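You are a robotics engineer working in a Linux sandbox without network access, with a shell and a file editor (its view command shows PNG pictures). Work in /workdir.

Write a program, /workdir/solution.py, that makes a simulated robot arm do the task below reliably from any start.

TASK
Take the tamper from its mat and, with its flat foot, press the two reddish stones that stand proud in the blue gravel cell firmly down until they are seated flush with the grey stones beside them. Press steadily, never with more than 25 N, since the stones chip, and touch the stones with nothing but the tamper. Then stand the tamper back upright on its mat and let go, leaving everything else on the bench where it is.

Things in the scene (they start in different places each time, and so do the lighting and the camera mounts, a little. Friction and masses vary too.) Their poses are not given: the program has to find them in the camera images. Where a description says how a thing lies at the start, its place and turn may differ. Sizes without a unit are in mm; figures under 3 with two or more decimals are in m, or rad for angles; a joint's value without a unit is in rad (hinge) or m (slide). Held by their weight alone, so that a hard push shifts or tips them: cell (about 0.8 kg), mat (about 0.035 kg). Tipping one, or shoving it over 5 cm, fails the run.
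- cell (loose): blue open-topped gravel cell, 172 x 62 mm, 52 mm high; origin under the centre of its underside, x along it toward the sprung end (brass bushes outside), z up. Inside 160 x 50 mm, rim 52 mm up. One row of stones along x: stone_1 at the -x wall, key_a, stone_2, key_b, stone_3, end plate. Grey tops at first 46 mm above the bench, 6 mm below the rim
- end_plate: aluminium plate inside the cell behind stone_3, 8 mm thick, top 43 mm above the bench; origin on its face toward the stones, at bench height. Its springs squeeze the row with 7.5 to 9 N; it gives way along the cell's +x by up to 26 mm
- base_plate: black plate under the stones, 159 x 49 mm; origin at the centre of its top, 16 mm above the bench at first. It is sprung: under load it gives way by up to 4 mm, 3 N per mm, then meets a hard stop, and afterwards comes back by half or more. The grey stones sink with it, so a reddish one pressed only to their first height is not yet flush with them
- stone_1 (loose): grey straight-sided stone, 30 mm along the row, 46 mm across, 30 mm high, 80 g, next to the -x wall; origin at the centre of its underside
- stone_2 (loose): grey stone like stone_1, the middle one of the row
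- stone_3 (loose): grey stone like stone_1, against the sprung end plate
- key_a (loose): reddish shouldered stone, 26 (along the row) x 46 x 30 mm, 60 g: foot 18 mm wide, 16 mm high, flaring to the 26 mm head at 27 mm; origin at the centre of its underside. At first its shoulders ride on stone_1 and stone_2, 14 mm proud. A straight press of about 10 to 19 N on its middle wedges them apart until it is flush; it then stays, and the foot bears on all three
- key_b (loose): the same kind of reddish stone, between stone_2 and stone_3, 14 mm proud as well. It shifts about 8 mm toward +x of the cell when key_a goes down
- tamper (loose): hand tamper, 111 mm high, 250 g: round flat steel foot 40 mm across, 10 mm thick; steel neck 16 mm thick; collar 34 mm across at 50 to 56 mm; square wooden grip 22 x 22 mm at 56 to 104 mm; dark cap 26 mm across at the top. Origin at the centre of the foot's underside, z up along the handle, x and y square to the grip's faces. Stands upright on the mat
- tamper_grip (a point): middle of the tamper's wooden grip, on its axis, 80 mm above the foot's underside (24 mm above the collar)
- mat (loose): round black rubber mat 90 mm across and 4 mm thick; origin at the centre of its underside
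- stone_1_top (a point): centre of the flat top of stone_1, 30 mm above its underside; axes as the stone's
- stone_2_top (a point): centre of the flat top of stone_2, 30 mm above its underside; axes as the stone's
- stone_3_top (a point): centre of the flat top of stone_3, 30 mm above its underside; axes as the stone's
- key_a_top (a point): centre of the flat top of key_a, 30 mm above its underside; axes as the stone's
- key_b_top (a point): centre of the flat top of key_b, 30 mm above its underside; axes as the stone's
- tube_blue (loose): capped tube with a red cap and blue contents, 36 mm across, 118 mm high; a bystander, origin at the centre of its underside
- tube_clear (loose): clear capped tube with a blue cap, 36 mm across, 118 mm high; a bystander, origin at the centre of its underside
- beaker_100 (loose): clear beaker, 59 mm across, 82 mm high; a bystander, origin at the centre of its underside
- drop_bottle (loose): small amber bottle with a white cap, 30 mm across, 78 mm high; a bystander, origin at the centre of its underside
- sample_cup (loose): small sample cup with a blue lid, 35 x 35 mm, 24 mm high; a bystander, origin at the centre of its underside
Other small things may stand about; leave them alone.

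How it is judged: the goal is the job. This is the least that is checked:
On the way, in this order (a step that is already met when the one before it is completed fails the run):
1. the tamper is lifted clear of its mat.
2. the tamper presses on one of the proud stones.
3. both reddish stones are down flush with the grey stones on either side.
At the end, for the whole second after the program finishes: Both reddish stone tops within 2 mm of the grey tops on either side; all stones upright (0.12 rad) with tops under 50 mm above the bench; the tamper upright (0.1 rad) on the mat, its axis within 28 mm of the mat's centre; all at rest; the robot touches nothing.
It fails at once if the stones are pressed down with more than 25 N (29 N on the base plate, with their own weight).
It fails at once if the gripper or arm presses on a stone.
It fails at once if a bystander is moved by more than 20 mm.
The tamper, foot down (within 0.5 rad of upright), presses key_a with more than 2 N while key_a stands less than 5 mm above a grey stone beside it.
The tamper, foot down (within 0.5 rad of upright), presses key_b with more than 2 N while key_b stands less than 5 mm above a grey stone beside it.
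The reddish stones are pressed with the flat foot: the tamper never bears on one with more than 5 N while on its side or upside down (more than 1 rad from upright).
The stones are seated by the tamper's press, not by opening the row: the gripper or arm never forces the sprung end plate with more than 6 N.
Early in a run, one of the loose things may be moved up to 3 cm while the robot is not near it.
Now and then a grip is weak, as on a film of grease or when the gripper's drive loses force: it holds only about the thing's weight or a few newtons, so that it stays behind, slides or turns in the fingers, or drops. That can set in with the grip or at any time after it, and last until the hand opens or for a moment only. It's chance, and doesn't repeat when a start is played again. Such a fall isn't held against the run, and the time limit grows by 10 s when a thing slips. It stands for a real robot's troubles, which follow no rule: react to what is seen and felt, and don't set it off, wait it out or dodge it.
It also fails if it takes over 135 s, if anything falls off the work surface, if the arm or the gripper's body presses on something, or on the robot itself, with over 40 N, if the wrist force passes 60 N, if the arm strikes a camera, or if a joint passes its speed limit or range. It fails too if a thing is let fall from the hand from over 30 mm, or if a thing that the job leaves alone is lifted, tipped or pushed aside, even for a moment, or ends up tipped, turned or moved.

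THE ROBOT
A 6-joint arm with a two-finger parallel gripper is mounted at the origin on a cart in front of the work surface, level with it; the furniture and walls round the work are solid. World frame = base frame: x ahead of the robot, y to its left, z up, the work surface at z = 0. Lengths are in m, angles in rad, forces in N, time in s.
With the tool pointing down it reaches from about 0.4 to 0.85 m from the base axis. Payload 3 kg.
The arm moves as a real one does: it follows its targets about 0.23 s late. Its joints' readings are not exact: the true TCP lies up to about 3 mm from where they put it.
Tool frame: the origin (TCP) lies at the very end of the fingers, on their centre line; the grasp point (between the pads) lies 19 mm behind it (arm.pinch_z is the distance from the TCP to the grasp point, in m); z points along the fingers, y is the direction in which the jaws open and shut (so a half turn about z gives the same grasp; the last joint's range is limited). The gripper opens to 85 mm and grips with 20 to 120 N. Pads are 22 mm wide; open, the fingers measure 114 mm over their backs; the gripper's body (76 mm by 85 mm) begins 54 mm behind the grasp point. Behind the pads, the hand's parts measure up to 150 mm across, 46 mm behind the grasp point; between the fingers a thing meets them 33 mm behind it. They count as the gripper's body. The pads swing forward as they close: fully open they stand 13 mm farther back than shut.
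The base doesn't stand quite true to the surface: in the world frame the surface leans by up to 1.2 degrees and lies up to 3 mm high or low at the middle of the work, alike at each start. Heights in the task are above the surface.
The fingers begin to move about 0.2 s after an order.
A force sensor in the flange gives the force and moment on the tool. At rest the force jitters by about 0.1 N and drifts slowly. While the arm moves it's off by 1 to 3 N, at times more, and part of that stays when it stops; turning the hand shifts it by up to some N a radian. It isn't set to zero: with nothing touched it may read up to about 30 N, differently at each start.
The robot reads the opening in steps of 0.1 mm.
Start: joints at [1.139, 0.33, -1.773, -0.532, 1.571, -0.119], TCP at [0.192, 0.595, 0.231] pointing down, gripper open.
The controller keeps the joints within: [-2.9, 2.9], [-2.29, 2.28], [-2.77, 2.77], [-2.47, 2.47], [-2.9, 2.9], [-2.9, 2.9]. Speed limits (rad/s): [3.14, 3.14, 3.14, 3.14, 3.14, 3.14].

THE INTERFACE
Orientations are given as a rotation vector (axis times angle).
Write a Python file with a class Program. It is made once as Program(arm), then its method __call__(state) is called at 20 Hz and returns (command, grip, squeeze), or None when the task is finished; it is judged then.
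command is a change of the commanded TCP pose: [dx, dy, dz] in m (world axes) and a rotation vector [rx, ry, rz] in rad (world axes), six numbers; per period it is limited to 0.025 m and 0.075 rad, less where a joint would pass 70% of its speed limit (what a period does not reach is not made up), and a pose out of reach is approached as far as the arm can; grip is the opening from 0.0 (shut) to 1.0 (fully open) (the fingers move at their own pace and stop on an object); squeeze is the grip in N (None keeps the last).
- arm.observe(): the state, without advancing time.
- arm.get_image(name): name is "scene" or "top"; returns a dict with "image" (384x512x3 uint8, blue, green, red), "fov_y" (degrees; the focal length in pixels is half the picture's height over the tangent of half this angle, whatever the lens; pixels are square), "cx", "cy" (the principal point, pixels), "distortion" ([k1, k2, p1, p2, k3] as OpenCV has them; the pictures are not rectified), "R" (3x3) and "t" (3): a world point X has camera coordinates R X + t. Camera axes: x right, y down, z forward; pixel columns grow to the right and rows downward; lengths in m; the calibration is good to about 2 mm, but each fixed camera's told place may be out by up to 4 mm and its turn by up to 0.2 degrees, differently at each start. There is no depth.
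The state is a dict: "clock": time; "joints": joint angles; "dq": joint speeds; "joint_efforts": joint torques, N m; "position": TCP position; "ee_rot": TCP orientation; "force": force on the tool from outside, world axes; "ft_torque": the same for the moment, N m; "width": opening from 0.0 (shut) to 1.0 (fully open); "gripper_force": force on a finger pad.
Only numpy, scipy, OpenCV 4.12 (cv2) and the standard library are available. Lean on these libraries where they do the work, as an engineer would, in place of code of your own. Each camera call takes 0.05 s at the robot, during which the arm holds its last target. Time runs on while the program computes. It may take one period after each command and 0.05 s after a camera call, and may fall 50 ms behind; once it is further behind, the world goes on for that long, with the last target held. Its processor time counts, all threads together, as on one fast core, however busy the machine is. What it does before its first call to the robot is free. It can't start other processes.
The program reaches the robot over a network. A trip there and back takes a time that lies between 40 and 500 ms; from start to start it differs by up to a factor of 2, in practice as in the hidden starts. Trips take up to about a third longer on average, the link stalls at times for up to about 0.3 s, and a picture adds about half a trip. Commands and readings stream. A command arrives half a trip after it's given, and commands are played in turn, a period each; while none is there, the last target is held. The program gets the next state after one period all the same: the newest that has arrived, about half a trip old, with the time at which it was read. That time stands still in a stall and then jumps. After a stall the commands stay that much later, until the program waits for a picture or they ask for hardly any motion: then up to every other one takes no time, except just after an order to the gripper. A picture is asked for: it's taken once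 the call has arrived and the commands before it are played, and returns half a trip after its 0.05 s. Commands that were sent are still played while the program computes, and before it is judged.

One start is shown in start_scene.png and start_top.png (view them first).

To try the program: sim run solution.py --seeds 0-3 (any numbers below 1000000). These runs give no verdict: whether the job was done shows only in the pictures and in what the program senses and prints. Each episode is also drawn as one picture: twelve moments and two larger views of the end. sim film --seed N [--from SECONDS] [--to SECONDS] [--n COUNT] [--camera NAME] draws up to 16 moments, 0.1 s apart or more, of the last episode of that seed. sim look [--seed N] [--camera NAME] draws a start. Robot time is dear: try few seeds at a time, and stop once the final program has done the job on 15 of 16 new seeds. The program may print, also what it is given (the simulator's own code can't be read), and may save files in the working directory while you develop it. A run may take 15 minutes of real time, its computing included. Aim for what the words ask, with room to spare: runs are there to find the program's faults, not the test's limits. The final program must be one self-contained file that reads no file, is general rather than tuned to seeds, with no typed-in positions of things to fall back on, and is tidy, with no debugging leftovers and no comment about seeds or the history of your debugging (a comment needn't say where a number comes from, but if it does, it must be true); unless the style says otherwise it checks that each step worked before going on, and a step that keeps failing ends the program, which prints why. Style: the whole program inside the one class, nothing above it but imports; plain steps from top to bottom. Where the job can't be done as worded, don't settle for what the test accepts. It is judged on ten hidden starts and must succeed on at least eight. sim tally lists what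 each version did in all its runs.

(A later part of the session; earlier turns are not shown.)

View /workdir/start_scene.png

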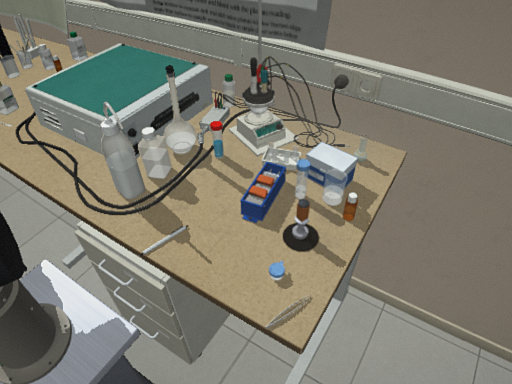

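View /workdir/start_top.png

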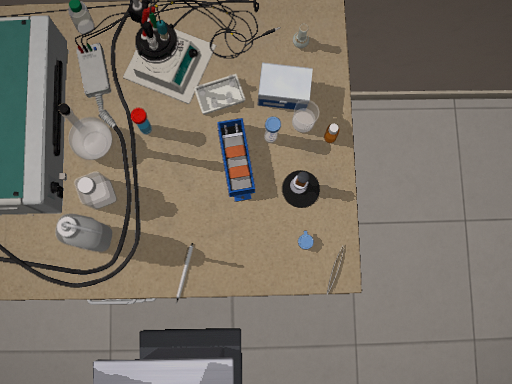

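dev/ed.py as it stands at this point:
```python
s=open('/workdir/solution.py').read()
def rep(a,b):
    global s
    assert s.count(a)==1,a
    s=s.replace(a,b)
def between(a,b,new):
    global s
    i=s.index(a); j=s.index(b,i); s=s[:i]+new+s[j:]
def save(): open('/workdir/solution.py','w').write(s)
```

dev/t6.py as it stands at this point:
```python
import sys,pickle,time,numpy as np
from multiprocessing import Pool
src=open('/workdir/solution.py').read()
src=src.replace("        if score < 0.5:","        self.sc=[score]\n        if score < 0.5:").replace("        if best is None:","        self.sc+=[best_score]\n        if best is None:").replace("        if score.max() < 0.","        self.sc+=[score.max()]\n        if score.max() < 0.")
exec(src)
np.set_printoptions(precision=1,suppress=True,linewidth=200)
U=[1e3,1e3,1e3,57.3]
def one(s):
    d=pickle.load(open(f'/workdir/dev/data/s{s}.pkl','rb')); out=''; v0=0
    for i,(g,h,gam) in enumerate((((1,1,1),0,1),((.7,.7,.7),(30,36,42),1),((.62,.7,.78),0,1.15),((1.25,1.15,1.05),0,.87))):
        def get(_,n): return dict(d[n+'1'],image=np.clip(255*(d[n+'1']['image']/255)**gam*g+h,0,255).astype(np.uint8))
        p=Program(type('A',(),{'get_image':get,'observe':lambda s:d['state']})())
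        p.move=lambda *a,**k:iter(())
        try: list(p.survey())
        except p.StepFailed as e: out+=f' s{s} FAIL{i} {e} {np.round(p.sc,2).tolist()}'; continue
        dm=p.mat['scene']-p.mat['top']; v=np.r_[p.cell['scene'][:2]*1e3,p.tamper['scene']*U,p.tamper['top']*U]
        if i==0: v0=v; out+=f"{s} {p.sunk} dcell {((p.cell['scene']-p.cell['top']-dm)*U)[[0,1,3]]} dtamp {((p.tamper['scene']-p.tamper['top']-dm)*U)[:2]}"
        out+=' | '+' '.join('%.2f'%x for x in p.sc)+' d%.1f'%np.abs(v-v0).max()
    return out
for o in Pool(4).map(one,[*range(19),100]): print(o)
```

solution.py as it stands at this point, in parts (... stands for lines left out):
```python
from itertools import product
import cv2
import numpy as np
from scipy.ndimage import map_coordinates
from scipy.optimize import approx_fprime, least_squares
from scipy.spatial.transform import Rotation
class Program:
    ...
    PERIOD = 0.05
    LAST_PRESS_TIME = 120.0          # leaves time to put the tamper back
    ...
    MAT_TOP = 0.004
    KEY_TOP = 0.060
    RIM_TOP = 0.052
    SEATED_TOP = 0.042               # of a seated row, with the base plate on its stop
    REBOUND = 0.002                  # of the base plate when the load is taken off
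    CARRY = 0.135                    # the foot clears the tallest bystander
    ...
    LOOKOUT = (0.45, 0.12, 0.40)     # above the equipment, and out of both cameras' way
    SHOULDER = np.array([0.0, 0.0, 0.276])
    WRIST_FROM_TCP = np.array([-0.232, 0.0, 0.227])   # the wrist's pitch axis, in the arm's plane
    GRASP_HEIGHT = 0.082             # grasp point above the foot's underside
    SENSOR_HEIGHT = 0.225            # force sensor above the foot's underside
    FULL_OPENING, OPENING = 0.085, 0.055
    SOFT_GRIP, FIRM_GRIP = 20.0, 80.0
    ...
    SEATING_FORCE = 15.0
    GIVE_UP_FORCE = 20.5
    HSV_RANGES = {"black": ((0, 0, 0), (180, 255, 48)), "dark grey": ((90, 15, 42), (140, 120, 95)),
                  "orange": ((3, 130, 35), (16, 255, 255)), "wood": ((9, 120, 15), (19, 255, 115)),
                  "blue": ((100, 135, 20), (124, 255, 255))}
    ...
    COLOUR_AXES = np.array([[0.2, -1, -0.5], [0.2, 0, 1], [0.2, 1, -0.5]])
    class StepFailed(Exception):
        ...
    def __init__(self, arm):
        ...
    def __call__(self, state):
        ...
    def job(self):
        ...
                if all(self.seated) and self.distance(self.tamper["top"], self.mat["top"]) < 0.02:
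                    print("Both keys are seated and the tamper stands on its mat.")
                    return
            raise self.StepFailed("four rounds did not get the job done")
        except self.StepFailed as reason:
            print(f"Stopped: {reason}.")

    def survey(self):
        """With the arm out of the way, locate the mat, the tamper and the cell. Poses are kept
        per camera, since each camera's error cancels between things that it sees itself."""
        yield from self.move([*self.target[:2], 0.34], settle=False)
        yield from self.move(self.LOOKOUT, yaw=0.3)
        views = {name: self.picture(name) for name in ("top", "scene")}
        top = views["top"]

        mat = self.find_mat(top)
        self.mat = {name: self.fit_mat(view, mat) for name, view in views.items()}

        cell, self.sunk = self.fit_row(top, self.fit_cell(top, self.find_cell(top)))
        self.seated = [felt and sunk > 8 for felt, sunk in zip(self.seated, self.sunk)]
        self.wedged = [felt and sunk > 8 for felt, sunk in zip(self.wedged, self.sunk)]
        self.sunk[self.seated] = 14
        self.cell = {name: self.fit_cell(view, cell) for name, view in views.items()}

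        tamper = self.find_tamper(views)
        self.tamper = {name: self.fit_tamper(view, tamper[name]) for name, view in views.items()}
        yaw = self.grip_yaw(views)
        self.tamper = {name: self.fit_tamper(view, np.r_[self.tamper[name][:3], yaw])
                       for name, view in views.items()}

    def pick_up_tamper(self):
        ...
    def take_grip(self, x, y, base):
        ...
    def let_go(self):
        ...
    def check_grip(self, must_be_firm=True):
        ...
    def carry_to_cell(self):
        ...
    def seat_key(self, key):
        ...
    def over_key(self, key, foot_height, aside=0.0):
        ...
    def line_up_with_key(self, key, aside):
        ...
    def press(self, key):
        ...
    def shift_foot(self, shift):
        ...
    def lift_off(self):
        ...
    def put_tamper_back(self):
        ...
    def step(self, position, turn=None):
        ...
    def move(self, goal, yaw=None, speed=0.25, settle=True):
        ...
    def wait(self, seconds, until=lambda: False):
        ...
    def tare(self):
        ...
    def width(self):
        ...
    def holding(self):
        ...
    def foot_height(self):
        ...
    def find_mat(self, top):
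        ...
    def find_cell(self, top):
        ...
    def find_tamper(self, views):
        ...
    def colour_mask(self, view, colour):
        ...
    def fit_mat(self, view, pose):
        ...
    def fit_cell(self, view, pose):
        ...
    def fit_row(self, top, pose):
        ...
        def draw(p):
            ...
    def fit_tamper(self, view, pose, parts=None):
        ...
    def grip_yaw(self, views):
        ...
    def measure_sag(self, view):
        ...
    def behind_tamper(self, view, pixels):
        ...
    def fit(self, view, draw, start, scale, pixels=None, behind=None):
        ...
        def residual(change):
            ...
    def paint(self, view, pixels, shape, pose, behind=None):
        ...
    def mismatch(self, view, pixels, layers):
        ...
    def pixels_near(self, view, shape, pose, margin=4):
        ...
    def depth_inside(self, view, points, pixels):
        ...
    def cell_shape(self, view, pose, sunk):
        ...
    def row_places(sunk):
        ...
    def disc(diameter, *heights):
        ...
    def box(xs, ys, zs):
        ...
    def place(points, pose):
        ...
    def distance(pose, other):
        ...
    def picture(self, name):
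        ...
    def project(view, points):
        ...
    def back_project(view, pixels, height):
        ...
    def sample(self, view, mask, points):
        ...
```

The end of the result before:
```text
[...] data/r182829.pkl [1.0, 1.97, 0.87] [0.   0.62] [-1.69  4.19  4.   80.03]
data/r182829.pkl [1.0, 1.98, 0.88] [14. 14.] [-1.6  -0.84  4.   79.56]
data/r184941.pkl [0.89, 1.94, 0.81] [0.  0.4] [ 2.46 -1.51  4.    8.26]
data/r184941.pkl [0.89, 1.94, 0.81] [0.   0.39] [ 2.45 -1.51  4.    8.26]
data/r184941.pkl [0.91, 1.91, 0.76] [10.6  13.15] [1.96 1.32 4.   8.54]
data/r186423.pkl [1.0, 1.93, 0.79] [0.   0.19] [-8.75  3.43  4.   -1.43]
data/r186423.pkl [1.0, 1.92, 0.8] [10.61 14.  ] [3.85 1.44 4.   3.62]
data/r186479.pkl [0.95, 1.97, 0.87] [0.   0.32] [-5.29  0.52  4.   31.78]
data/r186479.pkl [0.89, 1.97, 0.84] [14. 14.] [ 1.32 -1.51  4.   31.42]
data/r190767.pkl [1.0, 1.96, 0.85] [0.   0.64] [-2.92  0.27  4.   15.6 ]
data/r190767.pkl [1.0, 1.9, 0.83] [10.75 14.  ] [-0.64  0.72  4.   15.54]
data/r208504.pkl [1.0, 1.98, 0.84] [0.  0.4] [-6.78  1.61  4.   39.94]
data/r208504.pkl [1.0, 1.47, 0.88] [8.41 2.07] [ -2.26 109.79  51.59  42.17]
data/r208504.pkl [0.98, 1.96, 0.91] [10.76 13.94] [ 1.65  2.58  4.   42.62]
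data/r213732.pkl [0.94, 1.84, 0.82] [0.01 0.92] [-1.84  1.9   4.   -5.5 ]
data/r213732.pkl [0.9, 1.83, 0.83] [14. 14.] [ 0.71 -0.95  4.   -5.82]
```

```bash
cd /workdir/dev; python3 - <<'E'
from ed import *
between("    def survey(self)","        views = {name",'''    def survey(self):
        """Take the arm out of the way and look the bench over."""
        yield from self.move([*self.target[:2], 0.34], settle=False)
        yield from self.move(self.LOOKOUT, yaw=0.3)
        for _ in range(3):
            try:
                self.locate_things()
                return
            except self.StepFailed as reason:
                print(f"Look failed: {reason}.")
            yield from self.wait(0.2)
        raise self.StepFailed("three looks at the bench failed")

    def locate_things(self):
        """Locate the mat, the cell and the tamper. Poses are kept per camera, since a camera's
        error cancels between things that it sees itself."""
''')
rep("felt and sunk > 8 for felt, sunk in zip(self.seated","felt and sunk > 7 for felt, sunk in zip(self.seated")
rep("felt and sunk > 8 for felt, sunk in zip(self.wedged","felt and sunk > 7 for felt, sunk in zip(self.wedged")
rep('''                       for name, view in views.items()}
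''','''                       for name, view in views.items()}

        offsets = [thing["scene"][:2] - thing["top"][:2] for thing in (self.mat, self.cell, self.tamper)]
        if np.ptp(offsets, axis=0).max() > 0.010:
            raise self.StepFailed("the two cameras disagree")
''')
save()
E
OMP_NUM_THREADS=1 python3 t6.py | grep -c FAIL; cd ..; sim run solution.py --seeds 200-203; sim run solution.py --seeds 204-207
cat > dev/ends.py <<'E'
import cv2,glob,sys,os,numpy as np
A=[]
for s in sys.argv[1:]:
    im=cv2.imread(max(glob.glob(f'/workdir/pics/film_*_{s}.png'),key=os.path.getmtime))
    a=cv2.resize(np.hstack([im[770:1010,180:430],im[790:1030,800:1050]]),None,fx=1.9,fy=1.9,interpolation=cv2.INTER_CUBIC); cv2.putText(a,s,(4,20),0,.7,(0,255,255),2); A.append(a)
cv2.imwrite('/workdir/dev/z.png',np.vstack([np.hstack(A[i:i+2]) for i in range(0,len(A),2)]))
E
python3 dev/ends.py {200..207}
```

View /workdir/dev/z.png

```text
0
seed 200: ran (99.58 s, 2.32 s of it while the program computed)
  peaks (forces smoothed over 0.04 s; joint_speed as a share of its limit): {'wrist_N': 12.68, 'joint_speed': 0.37}
  printed:
    Key a is seated; it took up to 15.9 N.
    Key b is seated; it took up to 15.8 N.
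    Both keys are seated and the tamper stands on its mat.
seed 201: ran (103.44 s, 2.1 s of it while the program computed)
  peaks (forces smoothed over 0.04 s; joint_speed as a share of its limit): {'wrist_N': 15.11, 'joint_speed': 0.39}
  printed:
    Key a is seated; it took up to 17.9 N.
    Key b is seated; it took up to 17.5 N.
    Both keys are seated and the tamper stands on its mat.
seed 202: ran (100.87 s, 2.6 s of it while the program computed)
  peaks (forces smoothed over 0.04 s; joint_speed as a share of its limit): {'wrist_N': 14.33, 'joint_speed': 0.36}
  printed:
    Key a is seated; it took up to 15.1 N.
    Key b is seated; it took up to 15.0 N.
    Both keys are seated and the tamper stands on its mat.
seed 203: ran (108.43 s, 2.97 s of it while the program computed)
  peaks (forces smoothed over 0.04 s; joint_speed as a share of its limit): {'wrist_N': 15.02, 'joint_speed': 0.37}
  printed:
    Key a is seated; it took up to 19.2 N.
    Key b is seated; it took up to 17.4 N.
    Both keys are seated and the tamper stands on its mat.
seed 200 drawn, picture: /workdir/pics/film_48_200.png
seed 201 drawn, picture: /workdir/pics/film_48_201.png
seed 202 drawn, picture: /workdir/pics/film_48_202.png
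seed 203 drawn, picture: /workdir/pics/film_48_203.png
4 run
seed 204: ran (102.97 s, 1.87 s of it while the program computed)
  peaks (forces smoothed over 0.04 s; joint_speed as a share of its limit): {'wrist_N': 12.61, 'joint_speed': 0.32}
  printed:
    Key a is seated; it took up to 15.0 N.
    Key b is seated; it took up to 15.4 N.
    Both keys are seated and the tamper stands on its mat.
seed 205: ran (101.67 s, 2.13 s of it while the program computed)
  peaks (forces smoothed over 0.04 s; joint_speed as a share of its limit): {'wrist_N': 15.29, 'joint_speed': 0.36}
  printed:
    Key a is seated; it took up to 15.4 N.
    Key b is seated; it took up to 15.4 N.
    Both keys are seated and the tamper stands on its mat.
seed 206: ran (100.6 s, 1.57 s of it while the program computed)
  peaks (forces smoothed over 0.04 s; joint_speed as a share of its limit): {'wrist_N': 14.85, 'joint_speed': 0.32}
  printed:
    Key a is seated; it took up to 18.5 N.
    Key b is seated; it took up to 17.9 N.
    Both keys are seated and the tamper stands on its mat.
seed 207: ran (100.88 s, 2.03 s of it while the program computed)
  peaks (forces smoothed over 0.04 s; joint_speed as a share of its limit): {'wrist_N': 13.26, 'joint_speed': 0.31}
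  printed:
    Key a is seated; it took up to 15.1 N.
    Key b is seated; it took up to 15.0 N.
    Both keys are seated and the tamper stands on its mat.
seed 204 drawn, picture: /workdir/pics/film_52_204.png
seed 205 drawn, picture: /workdir/pics/film_52_205.png
seed 206 drawn, picture: /workdir/pics/film_52_206.png
seed 207 drawn, picture: /workdir/pics/film_52_207.png
4 run
```

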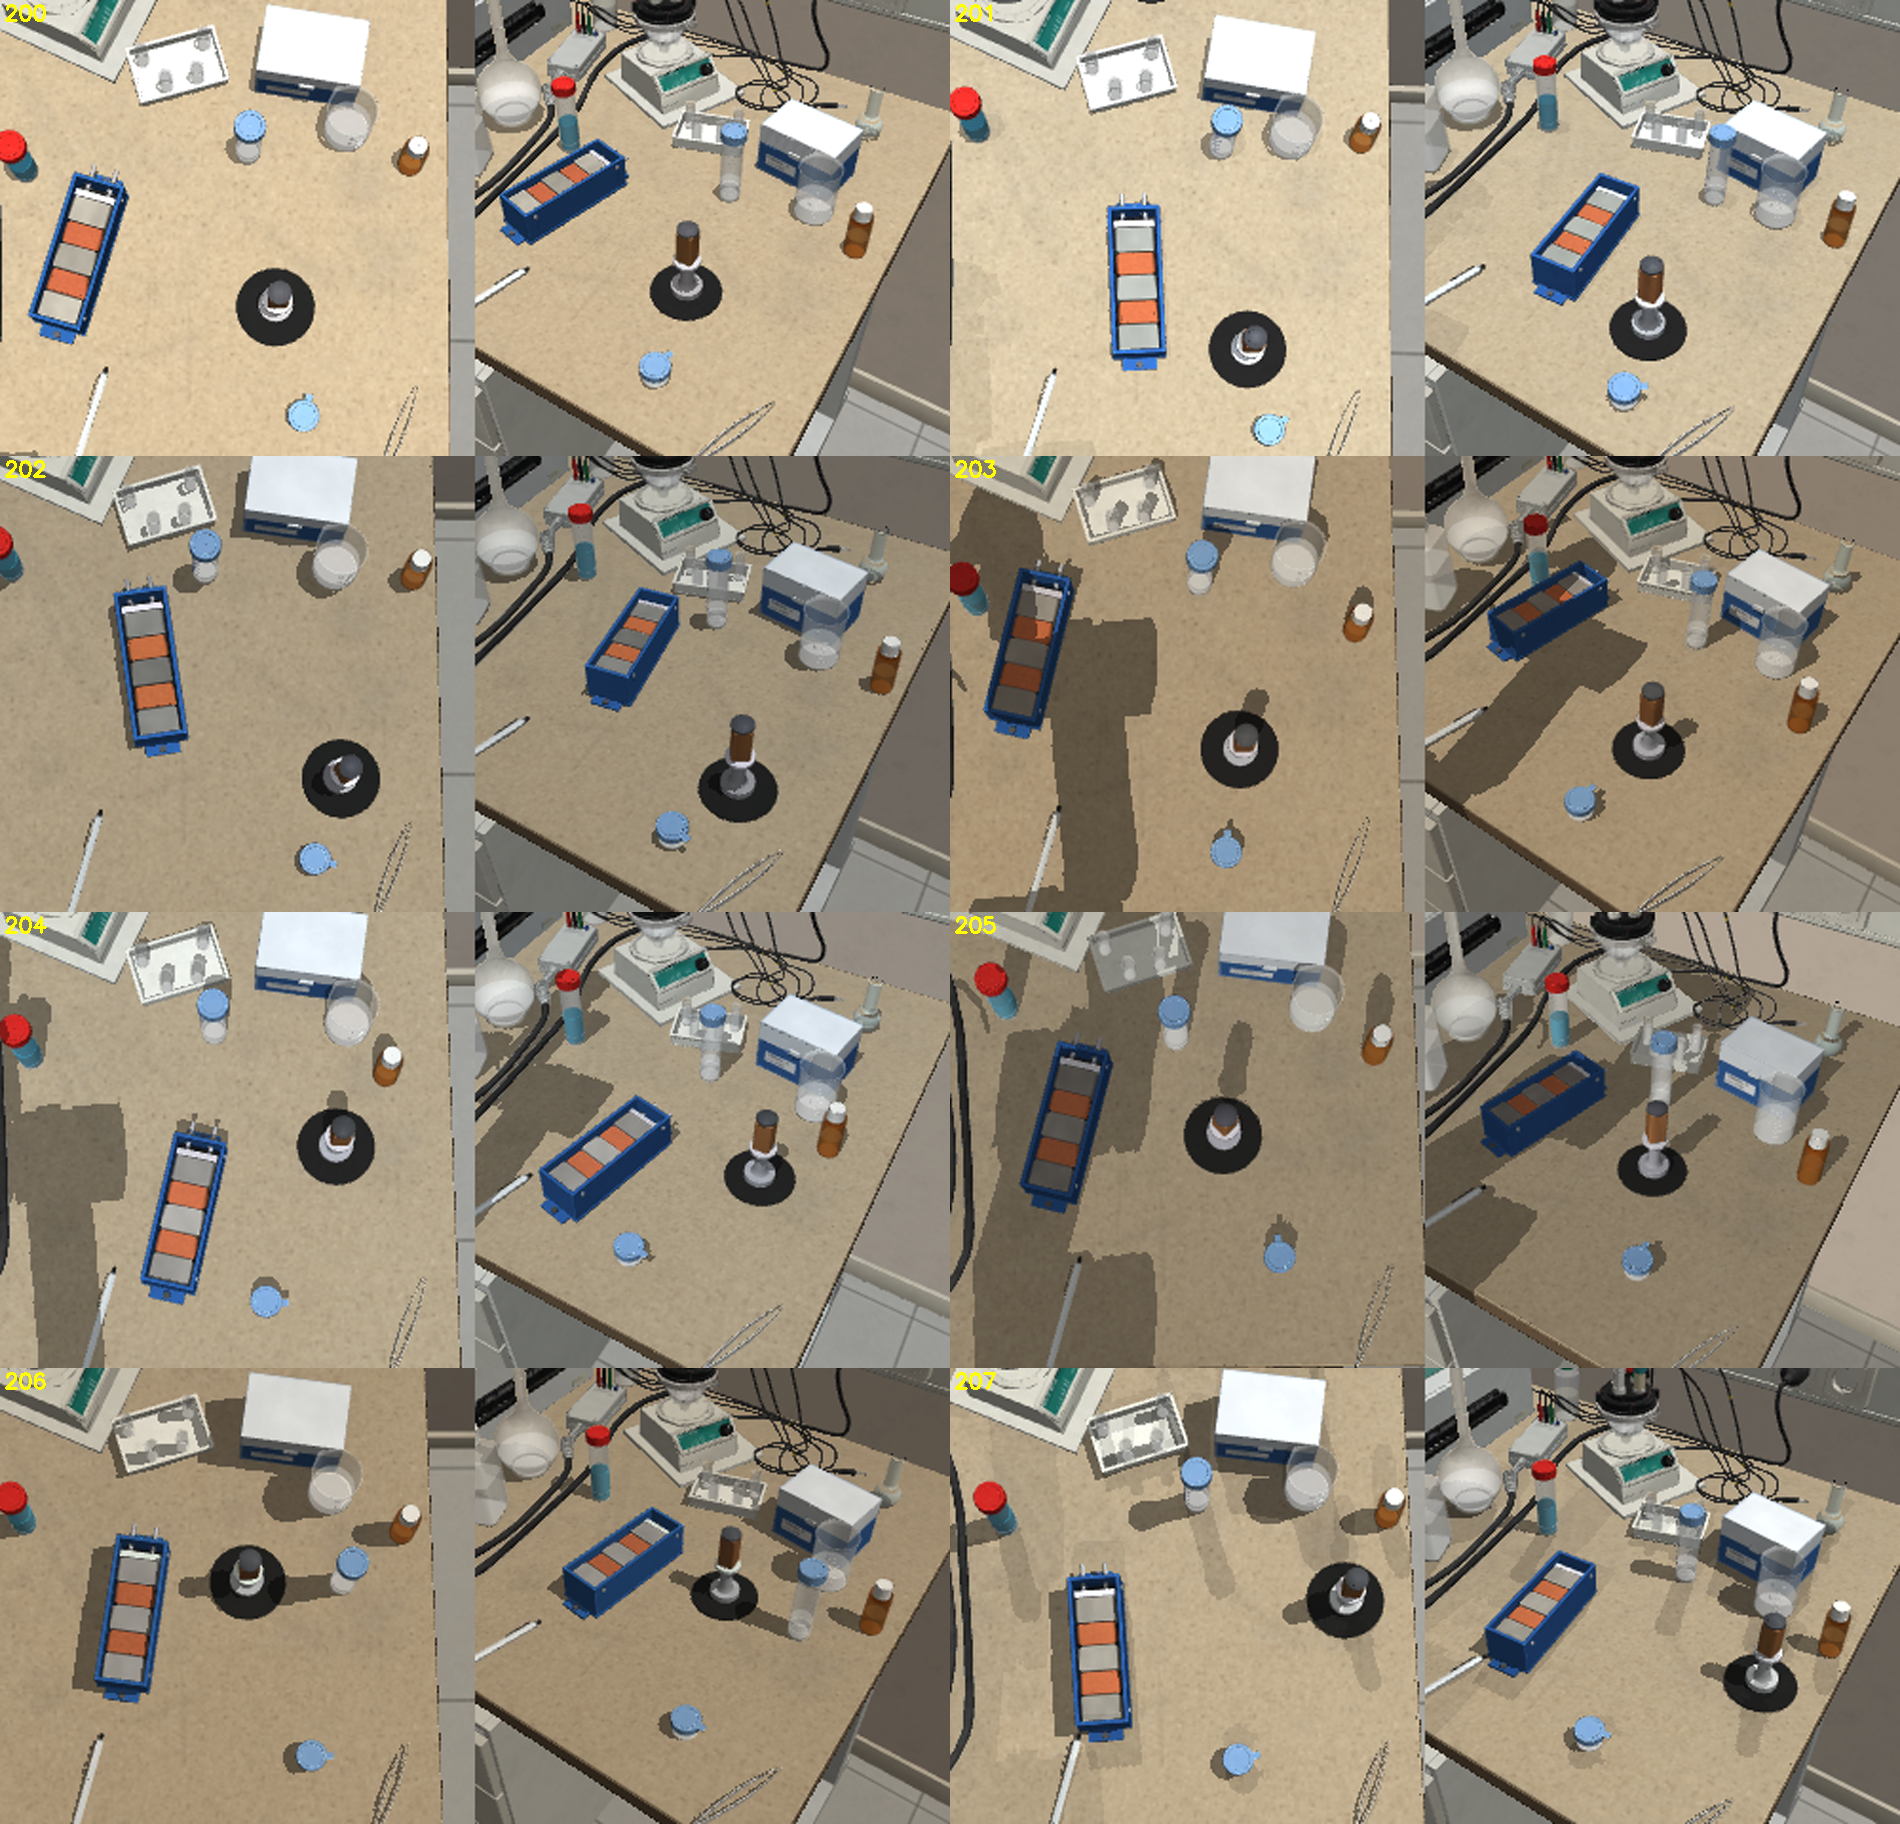

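```bash
cd /workdir; sim run solution.py --seeds 208-211; sim run solution.py --seeds 212-215; python3 dev/ends.py {208..215}
```

View /workdir/dev/z.png

```text
seed 208: ran (99.54 s, 1.9 s of it while the program computed)
  peaks (forces smoothed over 0.04 s; joint_speed as a share of its limit): {'wrist_N': 12.84, 'joint_speed': 0.33}
  printed:
    Key a is seated; it took up to 15.6 N.
    Key b is seated; it took up to 16.4 N.
    Both keys are seated and the tamper stands on its mat.
seed 209: ran (132.75 s, 2.08 s of it while the program computed)
  peaks (forces smoothed over 0.04 s; joint_speed as a share of its limit): {'wrist_N': 15.08, 'joint_speed': 0.39}
  printed:
    The grip is weak; gripping again.
    Step failed: the grip has gone weak.
    Key a is seated; it took up to 18.2 N.
    Key b is seated; it took up to 17.7 N.
    Stopped: no time for another look, 2 of 2 keys felt seated.
seed 210: ran (101.33 s, 2.58 s of it while the program computed)
  peaks (forces smoothed over 0.04 s; joint_speed as a share of its limit): {'wrist_N': 12.7, 'joint_speed': 0.32}
  printed:
    Key a is seated; it took up to 15.1 N.
    Key b is seated; it took up to 15.1 N.
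    Both keys are seated and the tamper stands on its mat.
seed 211: ran (98.13 s, 2.0 s of it while the program computed)
  peaks (forces smoothed over 0.04 s; joint_speed as a share of its limit): {'wrist_N': 12.79, 'joint_speed': 0.41}
  printed:
    Key a is seated; it took up to 15.0 N.
    Key b is seated; it took up to 15.2 N.
    Both keys are seated and the tamper stands on its mat.
seed 208 drawn, picture: /workdir/pics/film_56_208.png
seed 209 drawn, picture: /workdir/pics/film_56_209.png
seed 210 drawn, picture: /workdir/pics/film_56_210.png
seed 211 drawn, picture: /workdir/pics/film_56_211.png
4 run
seed 212: ran (103.04 s, 1.82 s of it while the program computed)
  peaks (forces smoothed over 0.04 s; joint_speed as a share of its limit): {'wrist_N': 15.09, 'joint_speed': 0.4}
  printed:
    Key a is seated; it took up to 17.4 N.
    Key b is seated; it took up to 16.6 N.
    Both keys are seated and the tamper stands on its mat.
seed 213: ran (132.12 s, 2.46 s of it while the program computed)
  peaks (forces smoothed over 0.04 s; joint_speed as a share of its limit): {'wrist_N': 12.56, 'joint_speed': 0.32}
  printed:
    The grip is weak; gripping again.
    Step failed: the grip has gone weak.
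    Key a is seated; it took up to 15.1 N.
    Key b is seated; it took up to 15.1 N.
    Stopped: no time for another look, 2 of 2 keys felt seated.
seed 214: ran (114.5 s, 3.48 s of it while the program computed)
  peaks (forces smoothed over 0.04 s; joint_speed as a share of its limit): {'wrist_N': 17.28, 'joint_speed': 0.34}
  printed:
    The grip is weak; gripping again.
    Key a is seated; it took up to 17.2 N.
    Key b is seated; it took up to 16.3 N.
    Both keys are seated and the tamper stands on its mat.
seed 215: ran (101.97 s, 2.35 s of it while the program computed)
  peaks (forces smoothed over 0.04 s; joint_speed as a share of its limit): {'wrist_N': 15.05, 'joint_speed': 0.37}
  printed:
    Key a is seated; it took up to 18.5 N.
    Key b is seated; it took up to 17.5 N.
    Both keys are seated and the tamper stands on its mat.
seed 212 drawn, picture: /workdir/pics/film_60_212.png
seed 213 drawn, picture: /workdir/pics/film_60_213.png
seed 214 drawn, picture: /workdir/pics/film_60_214.png
seed 215 drawn, picture: /workdir/pics/film_60_215.png
4 run
```

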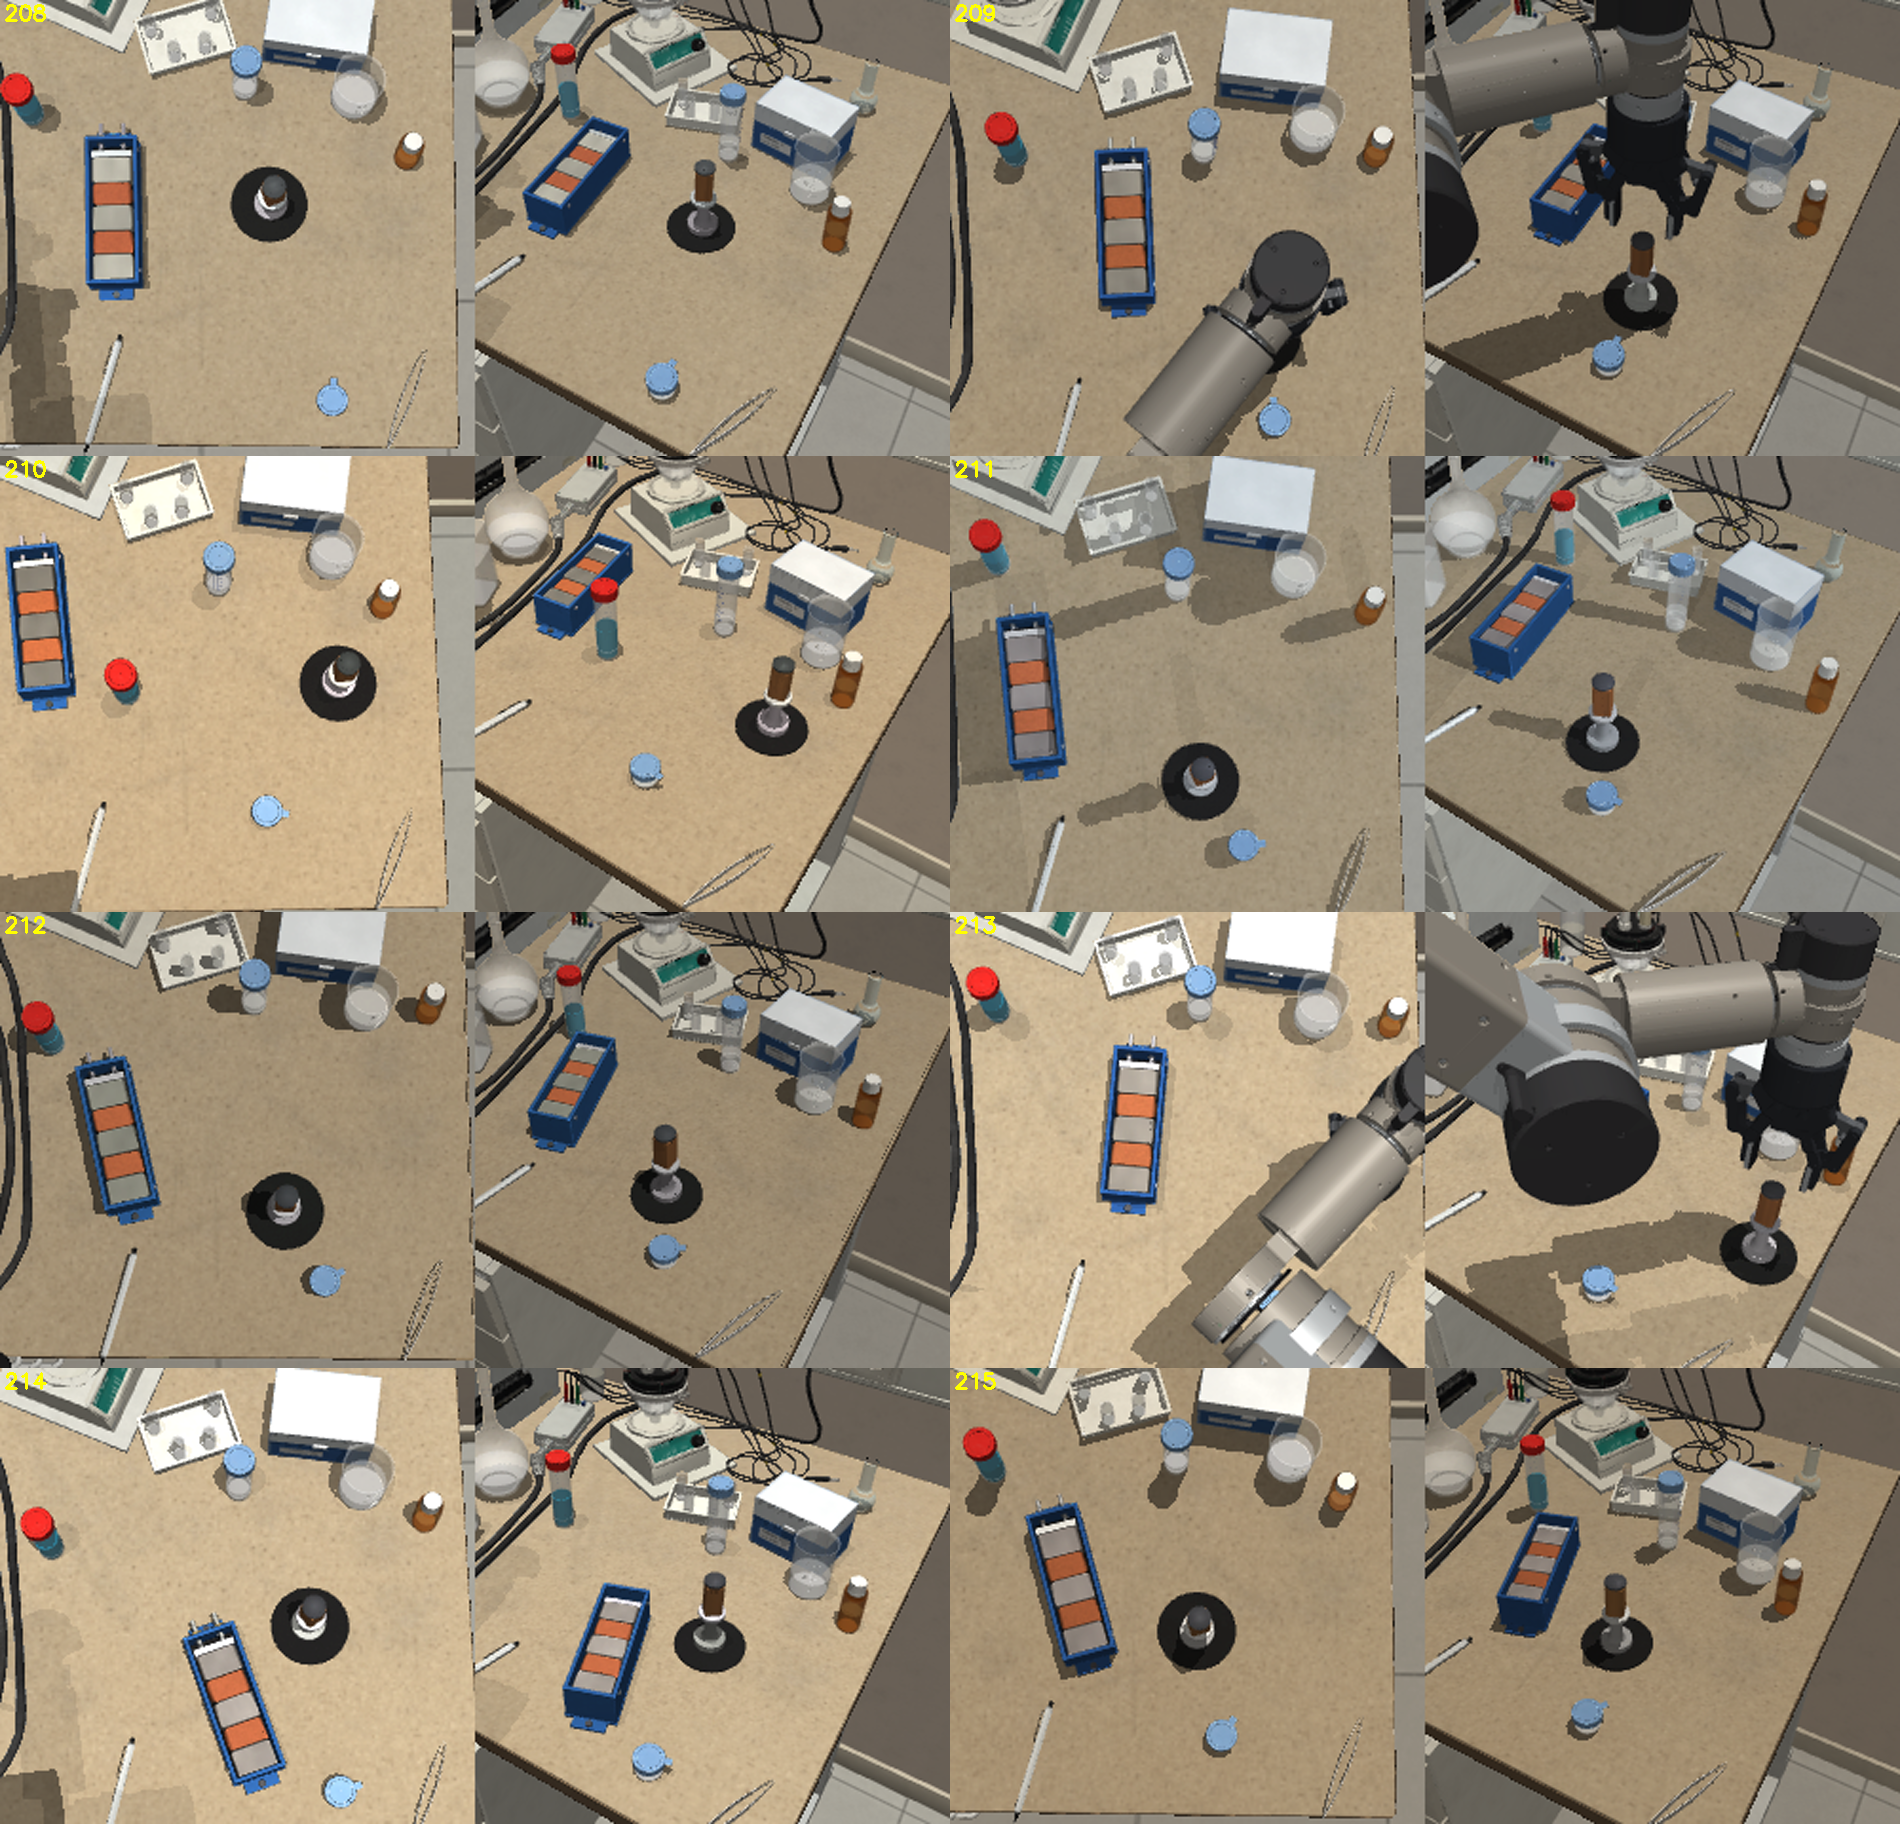

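```bash
cd /workdir; sim film --seed 209 --from 13 --to 43 --n 16; sim film --seed 213 --from 13 --to 43 --n 16; ls pics | grep part; sim tally | tail -30
```

```text
picture: /workdir/pics/part_0_209.png
picture: /workdir/pics/part_1_213.png
part_0_209.png
part_1_213.png
version 1, dev/capture.py: 20 runs, on seeds 0-18,100; peak wrist force 0 N, highest fall 0 mm, largest shift of a thing to be left alone 0 mm
version 2, dev/exp.py: 1 runs, on seeds 1; peak wrist force 25 N, highest fall 0 mm, largest shift of a thing to be left alone 0 mm
version 3, dev/traced.py: 2 runs, on seeds 1-2; peak wrist force 1 N, highest fall 0 mm, largest shift of a thing to be left alone 0 mm
version 4, dev/traced.py: 2 runs, on seeds 1-2; peak wrist force 37 N, highest fall 0 mm, largest shift of a thing to be left alone 0 mm
version 5, dev/traced.py: 3 runs, on seeds 1-3; peak wrist force 24 N, highest fall 0 mm, largest shift of a thing to be left alone 0 mm
version 6, dev/traced.py: 4 runs, on seeds 1,4-6; peak wrist force 22 N, highest fall 0 mm, largest shift of a thing to be left alone 0 mm
version 7, dev/injected.py: 4 runs, on seeds 0,2-3,7; peak wrist force 29 N, highest fall 96 mm, largest shift of a thing to be left alone 0 mm
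version 8, dev/injected.py: 4 runs, on seeds 0,2-3,7; peak wrist force 25 N, highest fall 0 mm, largest shift of a thing to be left alone 0 mm
version 9, solution.py: 4 runs, on seeds 100-103; peak wrist force 15 N, highest fall 0 mm, largest shift of a thing to be left alone 0 mm
version 10, solution.py as it stands: 16 runs, on seeds 200-215; peak wrist force 17 N, highest fall 0 mm, largest shift of a thing to be left alone 1 mm
```

View /workdir/pics/part_0_209.png

View /workdir/pics/part_1_213.png

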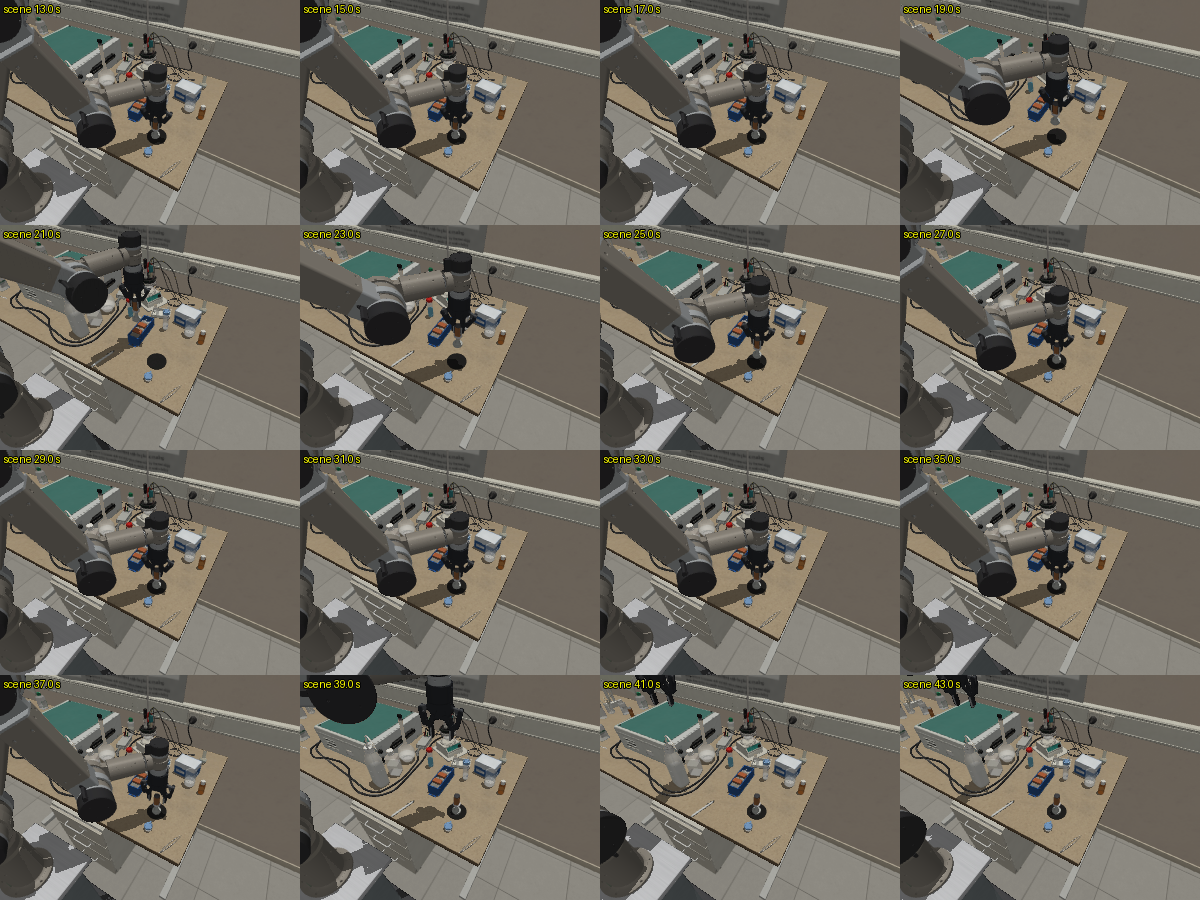

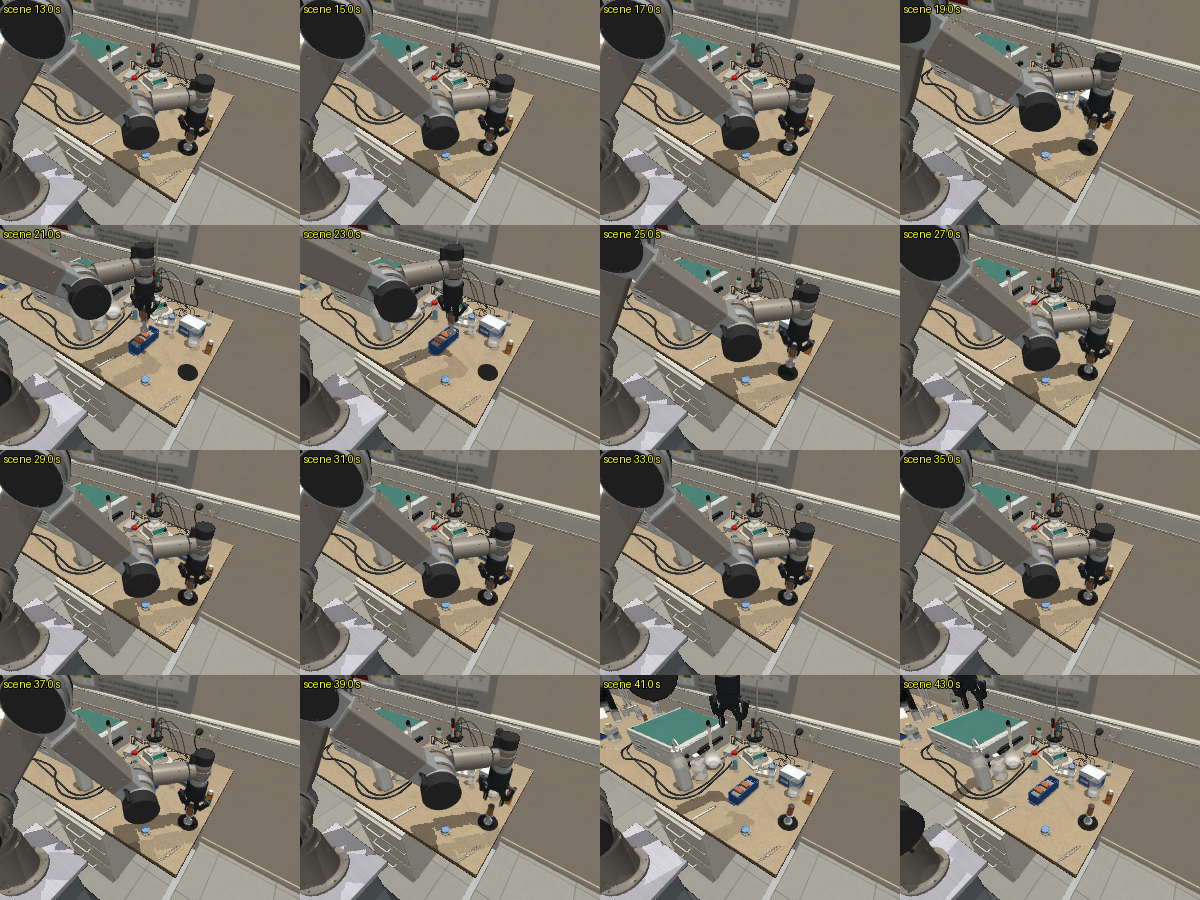

